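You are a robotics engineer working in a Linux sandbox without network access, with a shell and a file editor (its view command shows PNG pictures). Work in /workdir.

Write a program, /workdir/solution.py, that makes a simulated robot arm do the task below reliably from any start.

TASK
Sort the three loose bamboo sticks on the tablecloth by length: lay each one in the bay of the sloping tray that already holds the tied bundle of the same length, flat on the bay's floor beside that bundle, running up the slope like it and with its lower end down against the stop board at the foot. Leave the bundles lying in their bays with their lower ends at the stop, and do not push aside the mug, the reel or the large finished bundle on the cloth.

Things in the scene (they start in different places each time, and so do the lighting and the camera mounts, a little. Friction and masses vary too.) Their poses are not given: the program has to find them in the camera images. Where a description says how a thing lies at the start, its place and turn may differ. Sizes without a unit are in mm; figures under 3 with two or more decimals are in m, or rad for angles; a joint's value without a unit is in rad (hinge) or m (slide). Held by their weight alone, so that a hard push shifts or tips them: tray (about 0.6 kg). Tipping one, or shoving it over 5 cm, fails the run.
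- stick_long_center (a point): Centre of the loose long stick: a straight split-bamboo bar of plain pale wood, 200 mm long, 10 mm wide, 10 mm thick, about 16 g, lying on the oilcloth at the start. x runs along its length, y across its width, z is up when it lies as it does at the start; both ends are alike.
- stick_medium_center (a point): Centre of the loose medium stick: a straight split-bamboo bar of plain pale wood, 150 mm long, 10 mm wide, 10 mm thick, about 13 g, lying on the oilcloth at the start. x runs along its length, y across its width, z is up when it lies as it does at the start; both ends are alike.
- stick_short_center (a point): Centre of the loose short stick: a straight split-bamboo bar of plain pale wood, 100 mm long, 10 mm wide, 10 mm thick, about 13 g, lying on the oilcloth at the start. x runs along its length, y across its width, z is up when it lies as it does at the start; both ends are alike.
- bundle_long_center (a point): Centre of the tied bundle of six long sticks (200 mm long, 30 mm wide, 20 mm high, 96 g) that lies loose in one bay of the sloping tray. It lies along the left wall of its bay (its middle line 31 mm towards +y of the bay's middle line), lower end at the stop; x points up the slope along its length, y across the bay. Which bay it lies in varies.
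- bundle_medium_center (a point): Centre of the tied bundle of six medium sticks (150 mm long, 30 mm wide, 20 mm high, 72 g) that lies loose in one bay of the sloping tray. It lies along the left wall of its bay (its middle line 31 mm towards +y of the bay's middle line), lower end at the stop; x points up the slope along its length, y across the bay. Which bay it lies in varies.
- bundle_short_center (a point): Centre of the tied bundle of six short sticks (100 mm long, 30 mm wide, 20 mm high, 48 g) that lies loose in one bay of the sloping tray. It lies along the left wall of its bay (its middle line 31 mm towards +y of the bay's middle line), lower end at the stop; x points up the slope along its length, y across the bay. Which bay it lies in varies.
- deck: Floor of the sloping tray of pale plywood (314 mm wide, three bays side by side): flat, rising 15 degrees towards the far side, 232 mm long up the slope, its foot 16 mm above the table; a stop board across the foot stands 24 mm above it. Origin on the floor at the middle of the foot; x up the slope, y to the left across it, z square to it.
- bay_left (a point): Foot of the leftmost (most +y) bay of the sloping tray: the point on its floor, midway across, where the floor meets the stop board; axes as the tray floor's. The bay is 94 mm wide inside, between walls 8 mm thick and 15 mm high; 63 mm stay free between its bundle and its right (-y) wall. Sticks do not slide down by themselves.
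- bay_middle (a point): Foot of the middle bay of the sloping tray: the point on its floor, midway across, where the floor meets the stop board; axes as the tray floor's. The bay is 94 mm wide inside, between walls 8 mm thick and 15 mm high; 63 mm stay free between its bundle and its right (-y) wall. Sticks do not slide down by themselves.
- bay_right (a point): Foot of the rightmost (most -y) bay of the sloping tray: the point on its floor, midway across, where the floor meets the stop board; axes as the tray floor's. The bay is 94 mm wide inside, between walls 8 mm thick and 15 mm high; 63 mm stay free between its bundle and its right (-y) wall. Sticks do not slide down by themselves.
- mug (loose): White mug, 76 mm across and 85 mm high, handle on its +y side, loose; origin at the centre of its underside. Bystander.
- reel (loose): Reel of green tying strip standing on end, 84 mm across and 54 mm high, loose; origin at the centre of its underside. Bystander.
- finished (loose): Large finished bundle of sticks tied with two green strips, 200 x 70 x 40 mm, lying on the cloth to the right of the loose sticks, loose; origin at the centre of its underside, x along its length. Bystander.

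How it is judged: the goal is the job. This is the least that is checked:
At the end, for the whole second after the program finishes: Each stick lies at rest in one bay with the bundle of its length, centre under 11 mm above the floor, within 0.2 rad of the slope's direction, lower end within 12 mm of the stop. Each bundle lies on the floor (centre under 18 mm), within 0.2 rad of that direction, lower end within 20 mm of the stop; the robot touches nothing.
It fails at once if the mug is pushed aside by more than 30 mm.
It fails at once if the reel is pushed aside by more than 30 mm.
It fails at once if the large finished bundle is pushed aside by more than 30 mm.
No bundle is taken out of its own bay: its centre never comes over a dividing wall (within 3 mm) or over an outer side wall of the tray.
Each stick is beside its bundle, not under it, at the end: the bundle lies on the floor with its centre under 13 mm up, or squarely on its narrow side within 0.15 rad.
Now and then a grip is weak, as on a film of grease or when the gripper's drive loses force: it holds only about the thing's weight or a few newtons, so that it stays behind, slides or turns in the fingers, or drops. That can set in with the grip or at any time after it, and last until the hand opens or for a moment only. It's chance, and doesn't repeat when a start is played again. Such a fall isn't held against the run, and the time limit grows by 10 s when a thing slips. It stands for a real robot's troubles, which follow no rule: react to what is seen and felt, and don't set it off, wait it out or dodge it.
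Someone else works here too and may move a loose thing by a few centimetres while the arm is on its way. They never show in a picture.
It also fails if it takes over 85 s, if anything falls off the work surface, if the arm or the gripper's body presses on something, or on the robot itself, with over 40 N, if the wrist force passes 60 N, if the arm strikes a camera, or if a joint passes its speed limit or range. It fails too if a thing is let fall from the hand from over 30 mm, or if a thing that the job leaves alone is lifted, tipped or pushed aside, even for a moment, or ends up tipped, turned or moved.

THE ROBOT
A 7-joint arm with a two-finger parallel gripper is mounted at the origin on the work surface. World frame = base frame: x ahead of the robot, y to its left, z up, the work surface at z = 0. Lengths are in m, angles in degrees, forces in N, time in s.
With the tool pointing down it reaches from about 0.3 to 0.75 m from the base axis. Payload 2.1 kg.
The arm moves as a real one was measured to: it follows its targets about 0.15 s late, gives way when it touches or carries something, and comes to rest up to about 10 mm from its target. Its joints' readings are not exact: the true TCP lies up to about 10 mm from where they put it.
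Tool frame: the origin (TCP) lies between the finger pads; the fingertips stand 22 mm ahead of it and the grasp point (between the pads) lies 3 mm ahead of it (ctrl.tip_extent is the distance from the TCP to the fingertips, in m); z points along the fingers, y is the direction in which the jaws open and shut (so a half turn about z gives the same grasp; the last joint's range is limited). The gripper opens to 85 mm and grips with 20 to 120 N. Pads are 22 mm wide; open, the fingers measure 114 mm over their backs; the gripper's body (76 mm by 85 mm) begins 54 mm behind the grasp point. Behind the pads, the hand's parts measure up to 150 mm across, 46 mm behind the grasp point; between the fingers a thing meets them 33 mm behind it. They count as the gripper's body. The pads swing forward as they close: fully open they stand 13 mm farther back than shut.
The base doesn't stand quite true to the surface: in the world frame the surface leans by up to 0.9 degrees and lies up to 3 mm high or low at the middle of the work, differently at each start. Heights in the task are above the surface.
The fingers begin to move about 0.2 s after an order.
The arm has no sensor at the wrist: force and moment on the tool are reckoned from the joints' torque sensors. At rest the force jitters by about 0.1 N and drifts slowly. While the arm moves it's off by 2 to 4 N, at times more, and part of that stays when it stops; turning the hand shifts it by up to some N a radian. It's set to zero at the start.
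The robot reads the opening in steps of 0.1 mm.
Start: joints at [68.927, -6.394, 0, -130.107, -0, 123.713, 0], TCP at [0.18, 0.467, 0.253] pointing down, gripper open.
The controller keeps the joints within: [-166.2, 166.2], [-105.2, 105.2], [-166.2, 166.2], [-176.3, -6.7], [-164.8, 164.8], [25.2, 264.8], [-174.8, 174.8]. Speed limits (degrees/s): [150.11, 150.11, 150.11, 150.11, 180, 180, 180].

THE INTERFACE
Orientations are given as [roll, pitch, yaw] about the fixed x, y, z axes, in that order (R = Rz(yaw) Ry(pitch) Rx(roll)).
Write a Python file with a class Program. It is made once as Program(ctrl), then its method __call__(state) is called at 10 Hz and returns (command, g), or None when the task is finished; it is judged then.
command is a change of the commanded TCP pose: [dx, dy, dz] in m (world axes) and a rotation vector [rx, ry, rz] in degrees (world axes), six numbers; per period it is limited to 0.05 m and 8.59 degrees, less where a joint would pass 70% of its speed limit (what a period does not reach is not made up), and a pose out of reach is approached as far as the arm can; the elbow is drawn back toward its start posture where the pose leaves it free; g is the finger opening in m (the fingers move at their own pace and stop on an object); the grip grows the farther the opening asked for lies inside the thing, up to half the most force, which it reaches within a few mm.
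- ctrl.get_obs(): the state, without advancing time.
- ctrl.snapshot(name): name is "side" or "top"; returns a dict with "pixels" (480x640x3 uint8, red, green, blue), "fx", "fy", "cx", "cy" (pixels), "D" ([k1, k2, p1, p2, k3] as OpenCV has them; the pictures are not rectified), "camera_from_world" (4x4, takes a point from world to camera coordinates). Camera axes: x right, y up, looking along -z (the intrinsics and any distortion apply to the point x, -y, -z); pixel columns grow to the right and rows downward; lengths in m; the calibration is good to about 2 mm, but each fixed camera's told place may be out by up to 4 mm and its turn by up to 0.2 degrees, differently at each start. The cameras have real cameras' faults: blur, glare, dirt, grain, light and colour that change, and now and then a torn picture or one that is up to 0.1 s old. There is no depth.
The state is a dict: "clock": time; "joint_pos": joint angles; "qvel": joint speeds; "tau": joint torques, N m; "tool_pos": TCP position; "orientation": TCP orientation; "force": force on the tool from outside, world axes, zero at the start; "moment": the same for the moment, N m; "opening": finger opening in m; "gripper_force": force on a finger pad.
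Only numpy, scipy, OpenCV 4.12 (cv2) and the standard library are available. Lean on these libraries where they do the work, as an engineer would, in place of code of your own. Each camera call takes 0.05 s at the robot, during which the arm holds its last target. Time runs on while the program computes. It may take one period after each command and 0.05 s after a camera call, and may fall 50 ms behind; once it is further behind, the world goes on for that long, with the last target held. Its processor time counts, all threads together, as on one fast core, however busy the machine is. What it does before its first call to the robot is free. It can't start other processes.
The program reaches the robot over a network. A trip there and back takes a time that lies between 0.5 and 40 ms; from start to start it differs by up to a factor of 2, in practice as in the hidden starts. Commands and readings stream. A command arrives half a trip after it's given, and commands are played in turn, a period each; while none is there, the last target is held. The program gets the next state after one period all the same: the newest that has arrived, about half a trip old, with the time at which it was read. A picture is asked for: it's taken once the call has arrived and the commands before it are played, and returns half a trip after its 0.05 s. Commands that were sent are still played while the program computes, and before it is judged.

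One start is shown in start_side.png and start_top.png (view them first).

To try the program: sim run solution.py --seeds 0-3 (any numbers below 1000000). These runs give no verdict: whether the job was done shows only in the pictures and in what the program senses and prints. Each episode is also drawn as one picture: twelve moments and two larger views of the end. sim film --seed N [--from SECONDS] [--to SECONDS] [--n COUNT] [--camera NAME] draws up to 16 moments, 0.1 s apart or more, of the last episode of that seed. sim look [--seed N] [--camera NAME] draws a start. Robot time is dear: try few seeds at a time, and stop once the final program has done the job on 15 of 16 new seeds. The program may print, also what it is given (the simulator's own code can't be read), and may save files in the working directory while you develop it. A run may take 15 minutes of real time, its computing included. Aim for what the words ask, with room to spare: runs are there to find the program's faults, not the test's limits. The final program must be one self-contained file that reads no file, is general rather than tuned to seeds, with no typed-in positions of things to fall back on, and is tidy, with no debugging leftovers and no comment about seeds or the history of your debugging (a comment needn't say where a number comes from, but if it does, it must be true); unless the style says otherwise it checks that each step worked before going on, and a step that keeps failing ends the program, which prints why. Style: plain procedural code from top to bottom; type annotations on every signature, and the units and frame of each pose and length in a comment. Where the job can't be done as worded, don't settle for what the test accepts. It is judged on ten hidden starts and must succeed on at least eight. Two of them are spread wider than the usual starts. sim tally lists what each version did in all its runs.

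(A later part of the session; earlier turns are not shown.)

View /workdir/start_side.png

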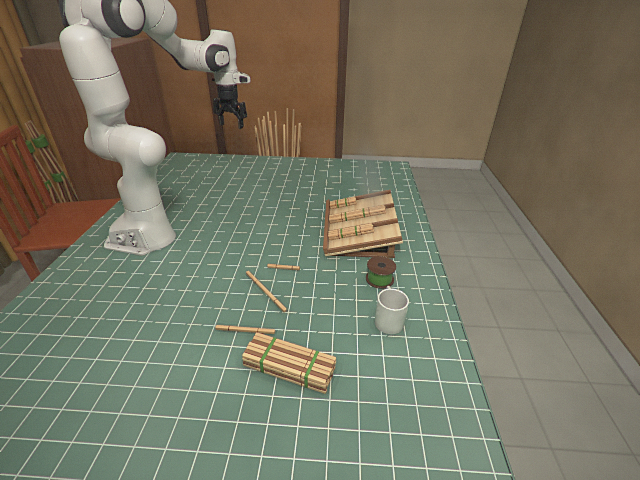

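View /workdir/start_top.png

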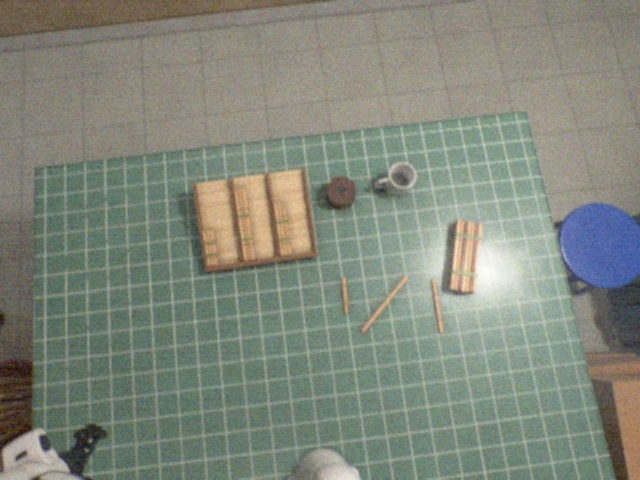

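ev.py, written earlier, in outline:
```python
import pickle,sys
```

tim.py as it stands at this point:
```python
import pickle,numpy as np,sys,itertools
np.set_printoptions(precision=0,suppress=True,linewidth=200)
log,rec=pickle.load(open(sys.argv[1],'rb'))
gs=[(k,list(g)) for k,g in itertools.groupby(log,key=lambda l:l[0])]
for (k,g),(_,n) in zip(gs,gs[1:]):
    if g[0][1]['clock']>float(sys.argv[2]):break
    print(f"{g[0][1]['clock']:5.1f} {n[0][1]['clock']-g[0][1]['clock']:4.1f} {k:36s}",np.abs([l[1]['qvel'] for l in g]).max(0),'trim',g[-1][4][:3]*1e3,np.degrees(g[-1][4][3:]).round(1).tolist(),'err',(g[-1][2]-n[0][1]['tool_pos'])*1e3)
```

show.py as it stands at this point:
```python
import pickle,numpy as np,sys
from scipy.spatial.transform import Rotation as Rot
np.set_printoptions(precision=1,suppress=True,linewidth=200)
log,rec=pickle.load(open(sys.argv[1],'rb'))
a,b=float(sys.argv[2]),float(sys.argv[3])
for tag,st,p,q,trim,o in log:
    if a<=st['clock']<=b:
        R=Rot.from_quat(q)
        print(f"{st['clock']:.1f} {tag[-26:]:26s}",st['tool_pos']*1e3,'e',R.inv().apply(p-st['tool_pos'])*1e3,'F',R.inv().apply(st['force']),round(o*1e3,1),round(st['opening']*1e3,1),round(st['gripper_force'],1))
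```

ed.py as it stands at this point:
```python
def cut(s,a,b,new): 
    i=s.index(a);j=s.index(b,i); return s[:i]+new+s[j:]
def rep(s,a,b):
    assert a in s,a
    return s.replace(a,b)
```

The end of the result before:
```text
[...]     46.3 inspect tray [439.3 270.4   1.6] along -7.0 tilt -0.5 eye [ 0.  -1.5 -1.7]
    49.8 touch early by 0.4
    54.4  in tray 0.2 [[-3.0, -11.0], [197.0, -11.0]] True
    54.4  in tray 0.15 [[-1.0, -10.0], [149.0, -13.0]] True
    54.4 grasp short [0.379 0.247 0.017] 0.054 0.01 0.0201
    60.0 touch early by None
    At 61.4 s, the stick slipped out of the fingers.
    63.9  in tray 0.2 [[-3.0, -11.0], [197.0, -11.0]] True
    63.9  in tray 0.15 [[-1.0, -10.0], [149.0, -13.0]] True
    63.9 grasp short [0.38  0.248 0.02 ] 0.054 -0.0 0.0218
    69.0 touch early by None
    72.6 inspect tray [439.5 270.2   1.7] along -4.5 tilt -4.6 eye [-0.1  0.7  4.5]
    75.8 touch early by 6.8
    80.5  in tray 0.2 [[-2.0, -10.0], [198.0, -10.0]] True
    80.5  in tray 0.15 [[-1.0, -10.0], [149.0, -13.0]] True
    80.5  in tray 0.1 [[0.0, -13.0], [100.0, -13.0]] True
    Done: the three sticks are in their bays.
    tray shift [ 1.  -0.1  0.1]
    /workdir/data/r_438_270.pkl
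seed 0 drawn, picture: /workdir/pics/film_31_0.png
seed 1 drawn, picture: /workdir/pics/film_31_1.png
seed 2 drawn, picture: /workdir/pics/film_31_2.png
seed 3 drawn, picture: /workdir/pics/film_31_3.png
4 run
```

```bash
cd /workdir; cat > t9.py <<'E'
from ev import *
rows=[]
for spec in sys.argv[1:]:
    fn,i,name=spec.split(':')
    S=scenes(fn);e=S[0][2];bays=read_bays(e);sc=[s for s in S if not s[1]][int(i)][2]
    jobs={n:Job(tries=int(n==name)) for n in LENGTHS}
    st=find_sticks(sc,e,bays,jobs);print(spec,st.get(name));r=[]
    views=[sc.top,sc.side]
    for v in views: v.evidence=np.maximum(v.evidence,change_evidence(v,sc.tray))
    for v in views:
        c=stick_candidates(v,sc.tray);L=LENGTHS[name];f=c[np.argmax(stick_score([v],c,L))];p=fit_stick(views,lifted_copies(v,f,L),f,L)
        print('  ',f,p,[stick_contrast(w,p[None],L)[0] for w in views],world_to_tray(sc.tray,stick_ends(p,L))[:,2]*1e3)
    for v,h in ((sc.top,80),(sc.side,55)):
        u,w=project(v,tray_to_world(sc.tray,np.array([.09,0,0]))).astype(int);k=200/h
        for im in (v.image[...,::-1],np.dstack([v.evidence*255]*3)):
            im=cv2.resize(im[w-h:w+h,u-h:u+h],None,fx=k,fy=k,interpolation=cv2.INTER_CUBIC).clip(0,255).astype(np.uint8)
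            if name in st:
                for q in project(v,stick_ends(st[name],LENGTHS[name])): cv2.circle(im,tuple(np.int32((q-[u-h,w-h]+.5)*k)),3,(255,0,0),-1)
            r.append(im)
    rows.append(np.hstack(r))
cv2.imwrite('o.png',np.vstack(rows))
E
python3 t9.py data/r_503_179.pkl:1:medium data/r_584_161.pkl:1:short data/r_438_270.pkl:1:short; python3 tim.py data/r_438_270.pkl 90 | grep -E '1[0-9][0-9]\.' ; python3 show.py data/r_438_270.pkl 59.8 61.5
```

View /workdir/o.png

```text
data/r_503_179.pkl:1:medium None
   [ 0.55 -0.25  0.    1.22  0.  ] [ 0.55 -0.25  0.    1.24  0.05] [array([0.83, 0.58, 0.07], dtype=float32), array([0.98, 0.85, 0.29], dtype=float32)] [ -4.04 -13.76]
   [ 0.57 -0.21  0.01  1.26  0.  ] [ 0.56 -0.21 -0.    1.23  0.11] [array([0.84, 0.02, 0.64], dtype=float32), array([0.94, 0.37, 0.88], dtype=float32)] [-17.31 -19.66]
data/r_584_161.pkl:1:short [ 0.71  0.12  0.06 -0.2   0.26]
   [ 0.71  0.12  0.06 -0.17  0.26] [ 0.71  0.12  0.06 -0.2   0.26] [array([0.82, 0.54, 0.73], dtype=float32), array([0.82, 0.74, 0.71], dtype=float32)] [4.2  4.25]
   [ 0.71  0.12  0.06 -0.21  0.26] [ 0.71  0.12  0.06 -0.2   0.26] [array([0.82, 0.54, 0.73], dtype=float32), array([0.82, 0.74, 0.7 ], dtype=float32)] [4.24 4.28]
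data/r_438_270.pkl:1:short [ 0.37  0.27  0.01  0.97 -0.02]
 56.5  3.5 pick/lower                           [ 93.  40.  80.  34. 119.  22. 112.] trim [1. 4. 4.] [0.8, -0.3, -0.1] err [  8.   4. -20.]
 61.8  0.7 withdraw/rise/move                   [ 64.  34.  52.  27. 119.   8. 104.] trim [ 1. -2. -9.] [0.6, -0.6, 0.4] err [-12.  -5.  16.]
 65.9  3.1 pick/lower                           [ 69.  45.  56.  34. 117.  14. 110.] trim [2. 3. 1.] [1.4, -0.2, -0.0] err [  6.   2. -13.]
 70.1  0.9 pick/rise/move                       [ 36.  47.  24.  38. 124.  23. 113.] trim [ 1. -6. -5.] [0.7, -0.4, 0.1] err [-13.  -7.  21.]
59.9 pick/lower                 [374.1 245.2  30.4] e [ 0.3 -1.2 24.1] F [-1.7  1.9 -0.9] 54.0 54.0 0.0
60.0 pick/hold                  [374.8 245.8  28.5] e [ 0.3 -0.8 -0. ] F [-0.5  2.1 -0.6] 0.0 54.0 0.0
60.1 pick/hold                  [375.3 246.7  26.8] e [ 0.2 -0.1 -1.9] F [-0.5  2.7  0.9] 0.0 54.0 0.0
60.2 pick/hold                  [374.9 248.   26.5] e [ 0.3  1.2 -2.2] F [-0.4  1.6  1.2] 0.0 54.0 0.0
60.3 pick/hold                  [374.4 249.2  26.8] e [ 0.3  2.6 -1.9] F [-1.1  1.3  2.4] 0.0 40.7 0.0
60.4 pick/hold                  [374.1 249.6  26.9] e [ 0.3  3.  -1.8] F [-1.6  1.8  2.9] 0.0 25.7 0.0
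60.5 pick/hold                  [374.1 249.6  26.9] e [ 0.3  3.  -1.8] F [-1.7  1.9  2.6] 0.0 10.7 0.8
60.6 pick/hold                  [374.1 249.7  26.9] e [ 0.3  3.  -1.8] F [-1.5  1.6  1.6] 0.0 8.4 58.4
60.7 pick/rise                  [374.3 249.5  27. ] e [ 0.1  2.8 -4.8] F [-1.4  1.5  1.3] 0.0 8.4 60.6
60.8 pick/rise                  [374.9 248.8  27.1] e [-0.2  1.9 -9.8] F [-0.7  0.7  0.7] 0.0 9.9 3.6
60.9 pick/rise                  [375.9 247.9  27.6] e [ -1.    0.8 -16.6] F [-1.9  1.4  0.6] 0.0 9.9 1.0
61.0 pick/rise                  [377.3 247.6  29.6] e [ -2.9   0.  -24.3] F [-1.6  1.4  1.2] 0.0 9.9 0.9
61.1 pick/rise/move             [376.5 248.   33.6] e [ -3.9   0.6 -22.8] F [-0.8  1.5  1.3] 0.0 9.9 0.8
61.2 pick/rise/move             [373.5 248.3  40. ] e [ -4.    1.9 -23.7] F [-1.4  2.1  2.5] 0.0 9.9 0.6
61.3 pick/rise/move             [370.9 247.1  46.7] e [ -4.1   1.6 -29.2] F [-0.2  1.8  2.1] 0.0 9.0 0.0
61.4 withdraw/rise              [367.6 245.9  52.5] e [ -3.2   1.5 -25.6] F [-0.3  1.1  3. ] 0.0 0.0 0.0
61.5 withdraw/rise              [362.9 245.   59.2] e [ -1.5   2.3 -22.5] F [-1.1  0.9  2.8] 0.0 0.0 0.0
AttributeError: 'NoneType' object has no attribute 'conjugate'

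The above exception was the direct cause of the following exception:

Traceback (most recent call last):
  File "/workdir/t9.py", line 9, in <module>
    for v in views: v.evidence=np.maximum(v.evidence,change_evidence(v,sc.tray))
                                                     ~~~~~~~~~~~~~~~^^^^^^^^^^^
  File "<string>", line 412, in change_evidence
TypeError: loop of ufunc does not support argument 0 of type NoneType which has no callable conjugate method
```

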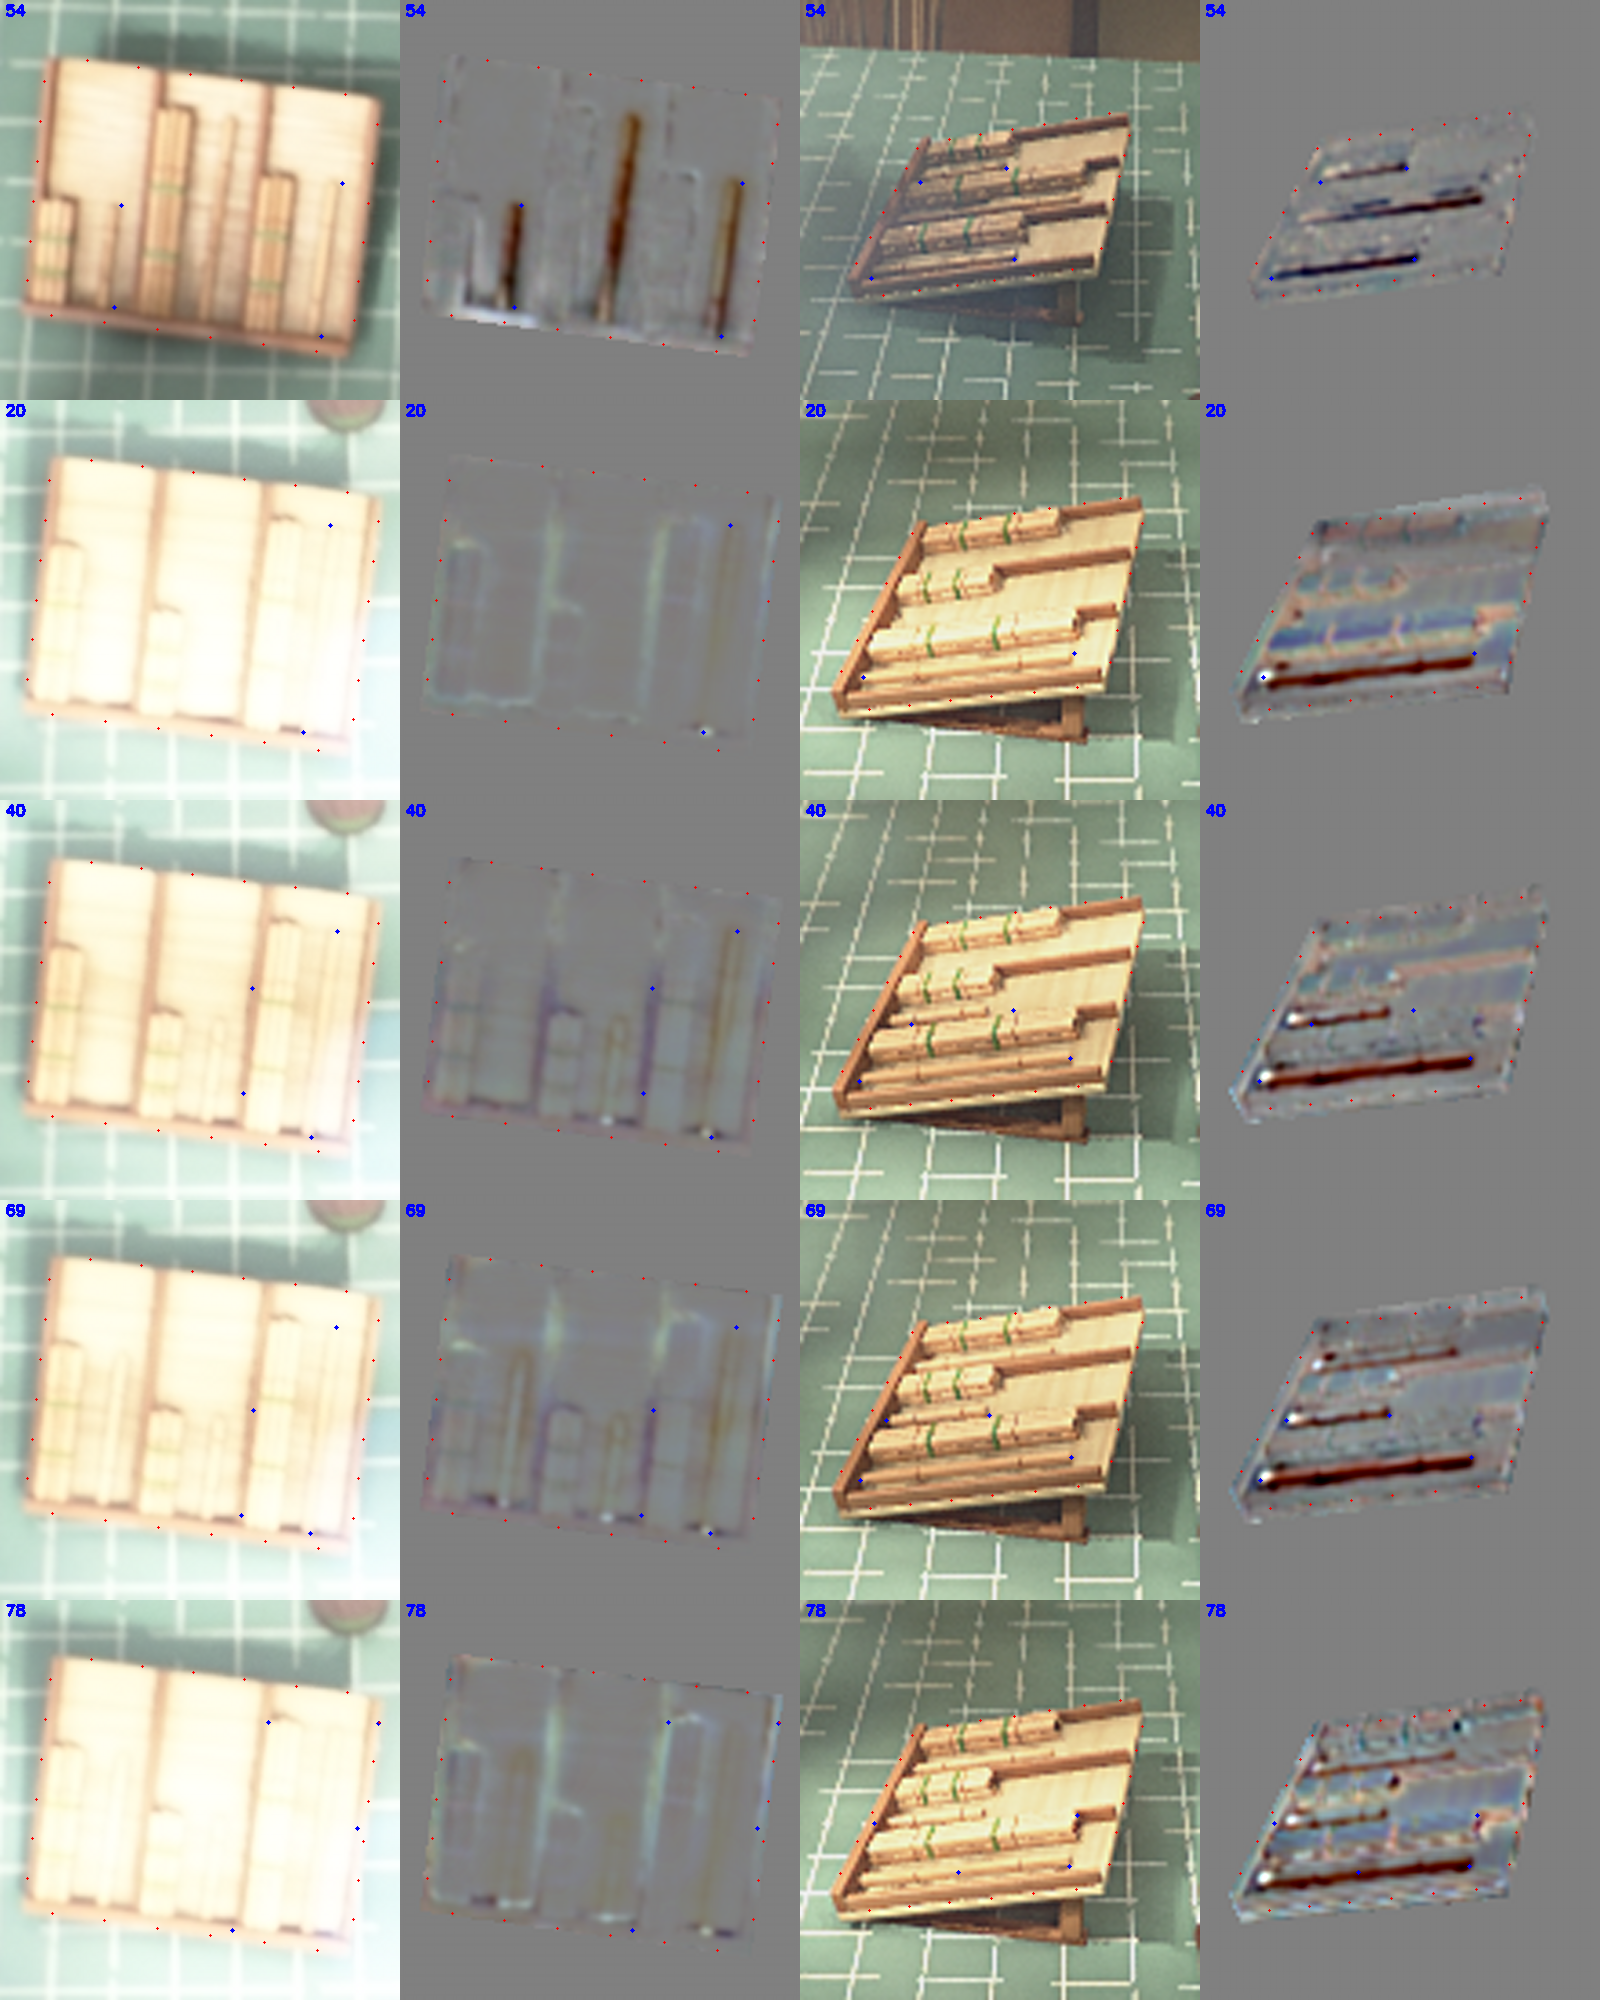

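```bash
cd /workdir; python3 - <<'E'
from ed import *
s=open('t9.py').read()
s=rep(s,"    for v in views: v.evidence=np.maximum(v.evidence,change_evidence(v,sc.tray))\n","""    for v,w in zip(views,(e.top,e.side)):
        v.change=tray_change(v,sc.tray,w,e.tray);v.evidence=np.maximum(v.evidence,change_evidence(v,sc.tray))
        for n,p in st.items():
            if n!=name: cv2.line(v.evidence,*np.round(project(v,stick_ends(p,LENGTHS[n]))).astype(int).tolist(),0.,9)
""")
open('t9.py','w').write(s)
E
python3 t9.py data/r_503_179.pkl:1:medium data/r_584_161.pkl:1:short data/r_438_270.pkl:1:short data/r_438_270.pkl:3:short; python3 - <<'E'
import pickle,numpy as np
np.set_printoptions(precision=0,suppress=True,linewidth=200)
log,_=pickle.load(open('/workdir/data/r_438_270.pkl','rb'))
for l in log:
    if 55.8<l[1]['clock']<59: print(l[0],l[1]['joint_pos'],l[1]['orientation'],l[1]['tool_pos']*1e3)
E
```

View /workdir/o.png

```text
data/r_503_179.pkl:1:medium None
   [0.6  0.19 0.05 0.93 0.18] [ 0.6   0.19  0.07  0.99 -0.02] [array([0.6 , 0.68, 0.03], dtype=float32), array([0.49, 0.62, 0.  ], dtype=float32)] [41.64 13.12]
   [0.58 0.22 0.04 0.91 0.2 ] [0.58 0.17 0.07 0.97 0.13] [array([0.54, 0.  , 0.65], dtype=float32), array([ 0.53,  0.81, -0.  ], dtype=float32)] [33.31 26.62]
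data/r_584_161.pkl:1:short [ 0.71  0.12  0.06 -0.2   0.26]
   [ 0.71  0.12  0.06 -0.17  0.26] [ 0.71  0.12  0.06 -0.2   0.26] [array([0.82, 0.54, 0.73], dtype=float32), array([0.82, 0.74, 0.71], dtype=float32)] [4.2  4.25]
   [ 0.71  0.12  0.06 -0.21  0.26] [ 0.71  0.12  0.06 -0.2   0.26] [array([0.82, 0.54, 0.73], dtype=float32), array([0.82, 0.74, 0.7 ], dtype=float32)] [4.24 4.28]
data/r_438_270.pkl:1:short [ 0.37  0.27  0.01  0.97 -0.02]
   [0.39 0.26 0.   0.49 0.  ] [0.39 0.25 0.02 0.45 0.35] [array([0.45, 0.64, 0.29], dtype=float32), array([0.78, 0.82, 0.47], dtype=float32)] [14.97 25.57]
   [0.37 0.28 0.01 0.96 0.  ] [ 0.37  0.27  0.01  0.97 -0.01] [array([-0.08,  0.52,  0.  ], dtype=float32), array([0.97, 0.81, 0.85], dtype=float32)] [17.88  1.72]
data/r_438_270.pkl:3:short [0.37 0.27 0.01 0.94 0.  ]
   [0.49 0.14 0.03 0.   0.26] [0.49 0.14 0.03 0.01 0.27] [array([0.93, 0.66, 0.04], dtype=float32), array([0.59, 0.48, 0.  ], dtype=float32)] [4.86 5.85]
   [0.37 0.28 0.01 0.93 0.  ] [0.37 0.27 0.01 0.94 0.  ] [array([-0.11,  0.55,  0.  ], dtype=float32), array([0.95, 0.82, 0.71], dtype=float32)] [17.48  1.53]
pick/move [  47.  -15.   -1. -156.  -17.  150.   51.] [179. -13.  10.] [308. 303. 169.]
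pick/move [  43.  -16.   -2. -161.  -23.  157.   49.] [179. -16.  13.] [319. 273. 156.]
pick/move [  39.  -17.   -3. -165.  -29.  163.   48.] [179. -18.  15.] [324. 249. 146.]
pick/settle/hold [  35.  -17.   -3. -168.  -34.  168.   48.] [180. -20.  16.] [326. 233. 140.]
pick/settle/hold [  33.  -17.   -2. -169.  -37.  171.   48.] [180. -21.  18.] [326. 227. 138.]
pick/settle/hold [  32.  -17.   -2. -170.  -38.  172.   48.] [180. -22.  18.] [327. 226. 138.]
pick/lower [  31.  -17.   -1. -170.  -38.  172.   48.] [180. -22.  19.] [327. 228. 139.]
pick/lower [  31.  -17.   -1. -170.  -38.  173.   48.] [180. -22.  19.] [327. 230. 141.]
pick/lower [  31.  -18.   -1. -170.  -39.  173.   48.] [180. -23.  20.] [328. 230. 142.]
pick/lower [  28.  -17.    1. -170.  -41.  174.   49.] [179. -24.  20.] [330. 228. 142.]
pick/lower [  22.  -16.    6. -170.  -47.  176.   53.] [178. -24.  21.] [332. 226. 138.]
pick/lower [  13.  -14.   13. -168.  -55.  178.   61.] [177. -25.  21.] [334. 224. 130.]
pick/lower [   4.  -12.   21. -166.  -66.  179.   71.] [177. -25.  22.] [336. 224. 120.]
pick/lower [  -2.   -8.   27. -163.  -78.  179.   82.] [177. -25.  22.] [338. 227. 109.]
pick/lower [  -6.   -4.   30. -159.  -89.  179.   92.] [178. -25.  22.] [341. 232. 100.]
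pick/lower [  -7.   -1.   30. -156.  -96.  178.   98.] [179. -25.  21.] [347. 236.  92.]
pick/lower [  -7.    3.   30. -154.  -99.  177.  102.] [180. -24.  20.] [353. 241.  83.]
pick/lower [  -7.    5.   30. -152. -101.  177.  103.] [-179.  -24.   20.] [356. 244.  76.]
pick/lower [  -7.    7.   30. -151. -103.  177.  105.] [-179.  -23.   20.] [358. 245.  71.]
pick/lower [  -6.    8.   29. -151. -104.  177.  105.] [-179.  -23.   19.] [359. 244.  68.]
pick/lower [  -6.    8.   29. -151. -105.  176.  106.] [-179.  -23.   19.] [359. 244.  66.]
pick/lower [  -6.    9.   28. -150. -106.  176.  107.] [-179.  -23.   19.] [360. 243.  65.]
pick/lower [  -5.    9.   28. -150. -107.  176.  108.] [-179.  -23.   19.] [360. 243.  63.]
pick/lower [  -5.    9.   28. -150. -108.  175.  109.] [-179.  -23.   20.] [361. 243.  62.]
pick/lower [  -4.    9.   28. -150. -109.  175.  110.] [-180.  -24.   20.] [362. 242.  60.]
pick/lower [  -4.   10.   28. -149. -109.  175.  111.] [-180.  -24.   20.] [363. 242.  58.]
pick/lower [  -4.   10.   27. -149. -110.  174.  111.] [-180.  -24.   20.] [364. 242.  57.]
pick/lower [  -4.   11.   27. -149. -110.  174.  112.] [-180.  -24.   20.] [364. 243.  55.]
pick/lower [  -4.   11.   27. -149. -111.  174.  112.] [-180.  -24.   20.] [365. 243.  53.]
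pick/lower [  -3.   12.   27. -148. -111.  173.  112.] [-180.  -24.   20.] [366. 243.  51.]
pick/lower [  -3.   12.   27. -148. -112.  173.  113.] [-180.  -24.   20.] [366. 243.  49.]
pick/lower [  -3.   13.   27. -148. -112.  173.  113.] [-180.  -24.   20.] [367. 244.  47.]
```

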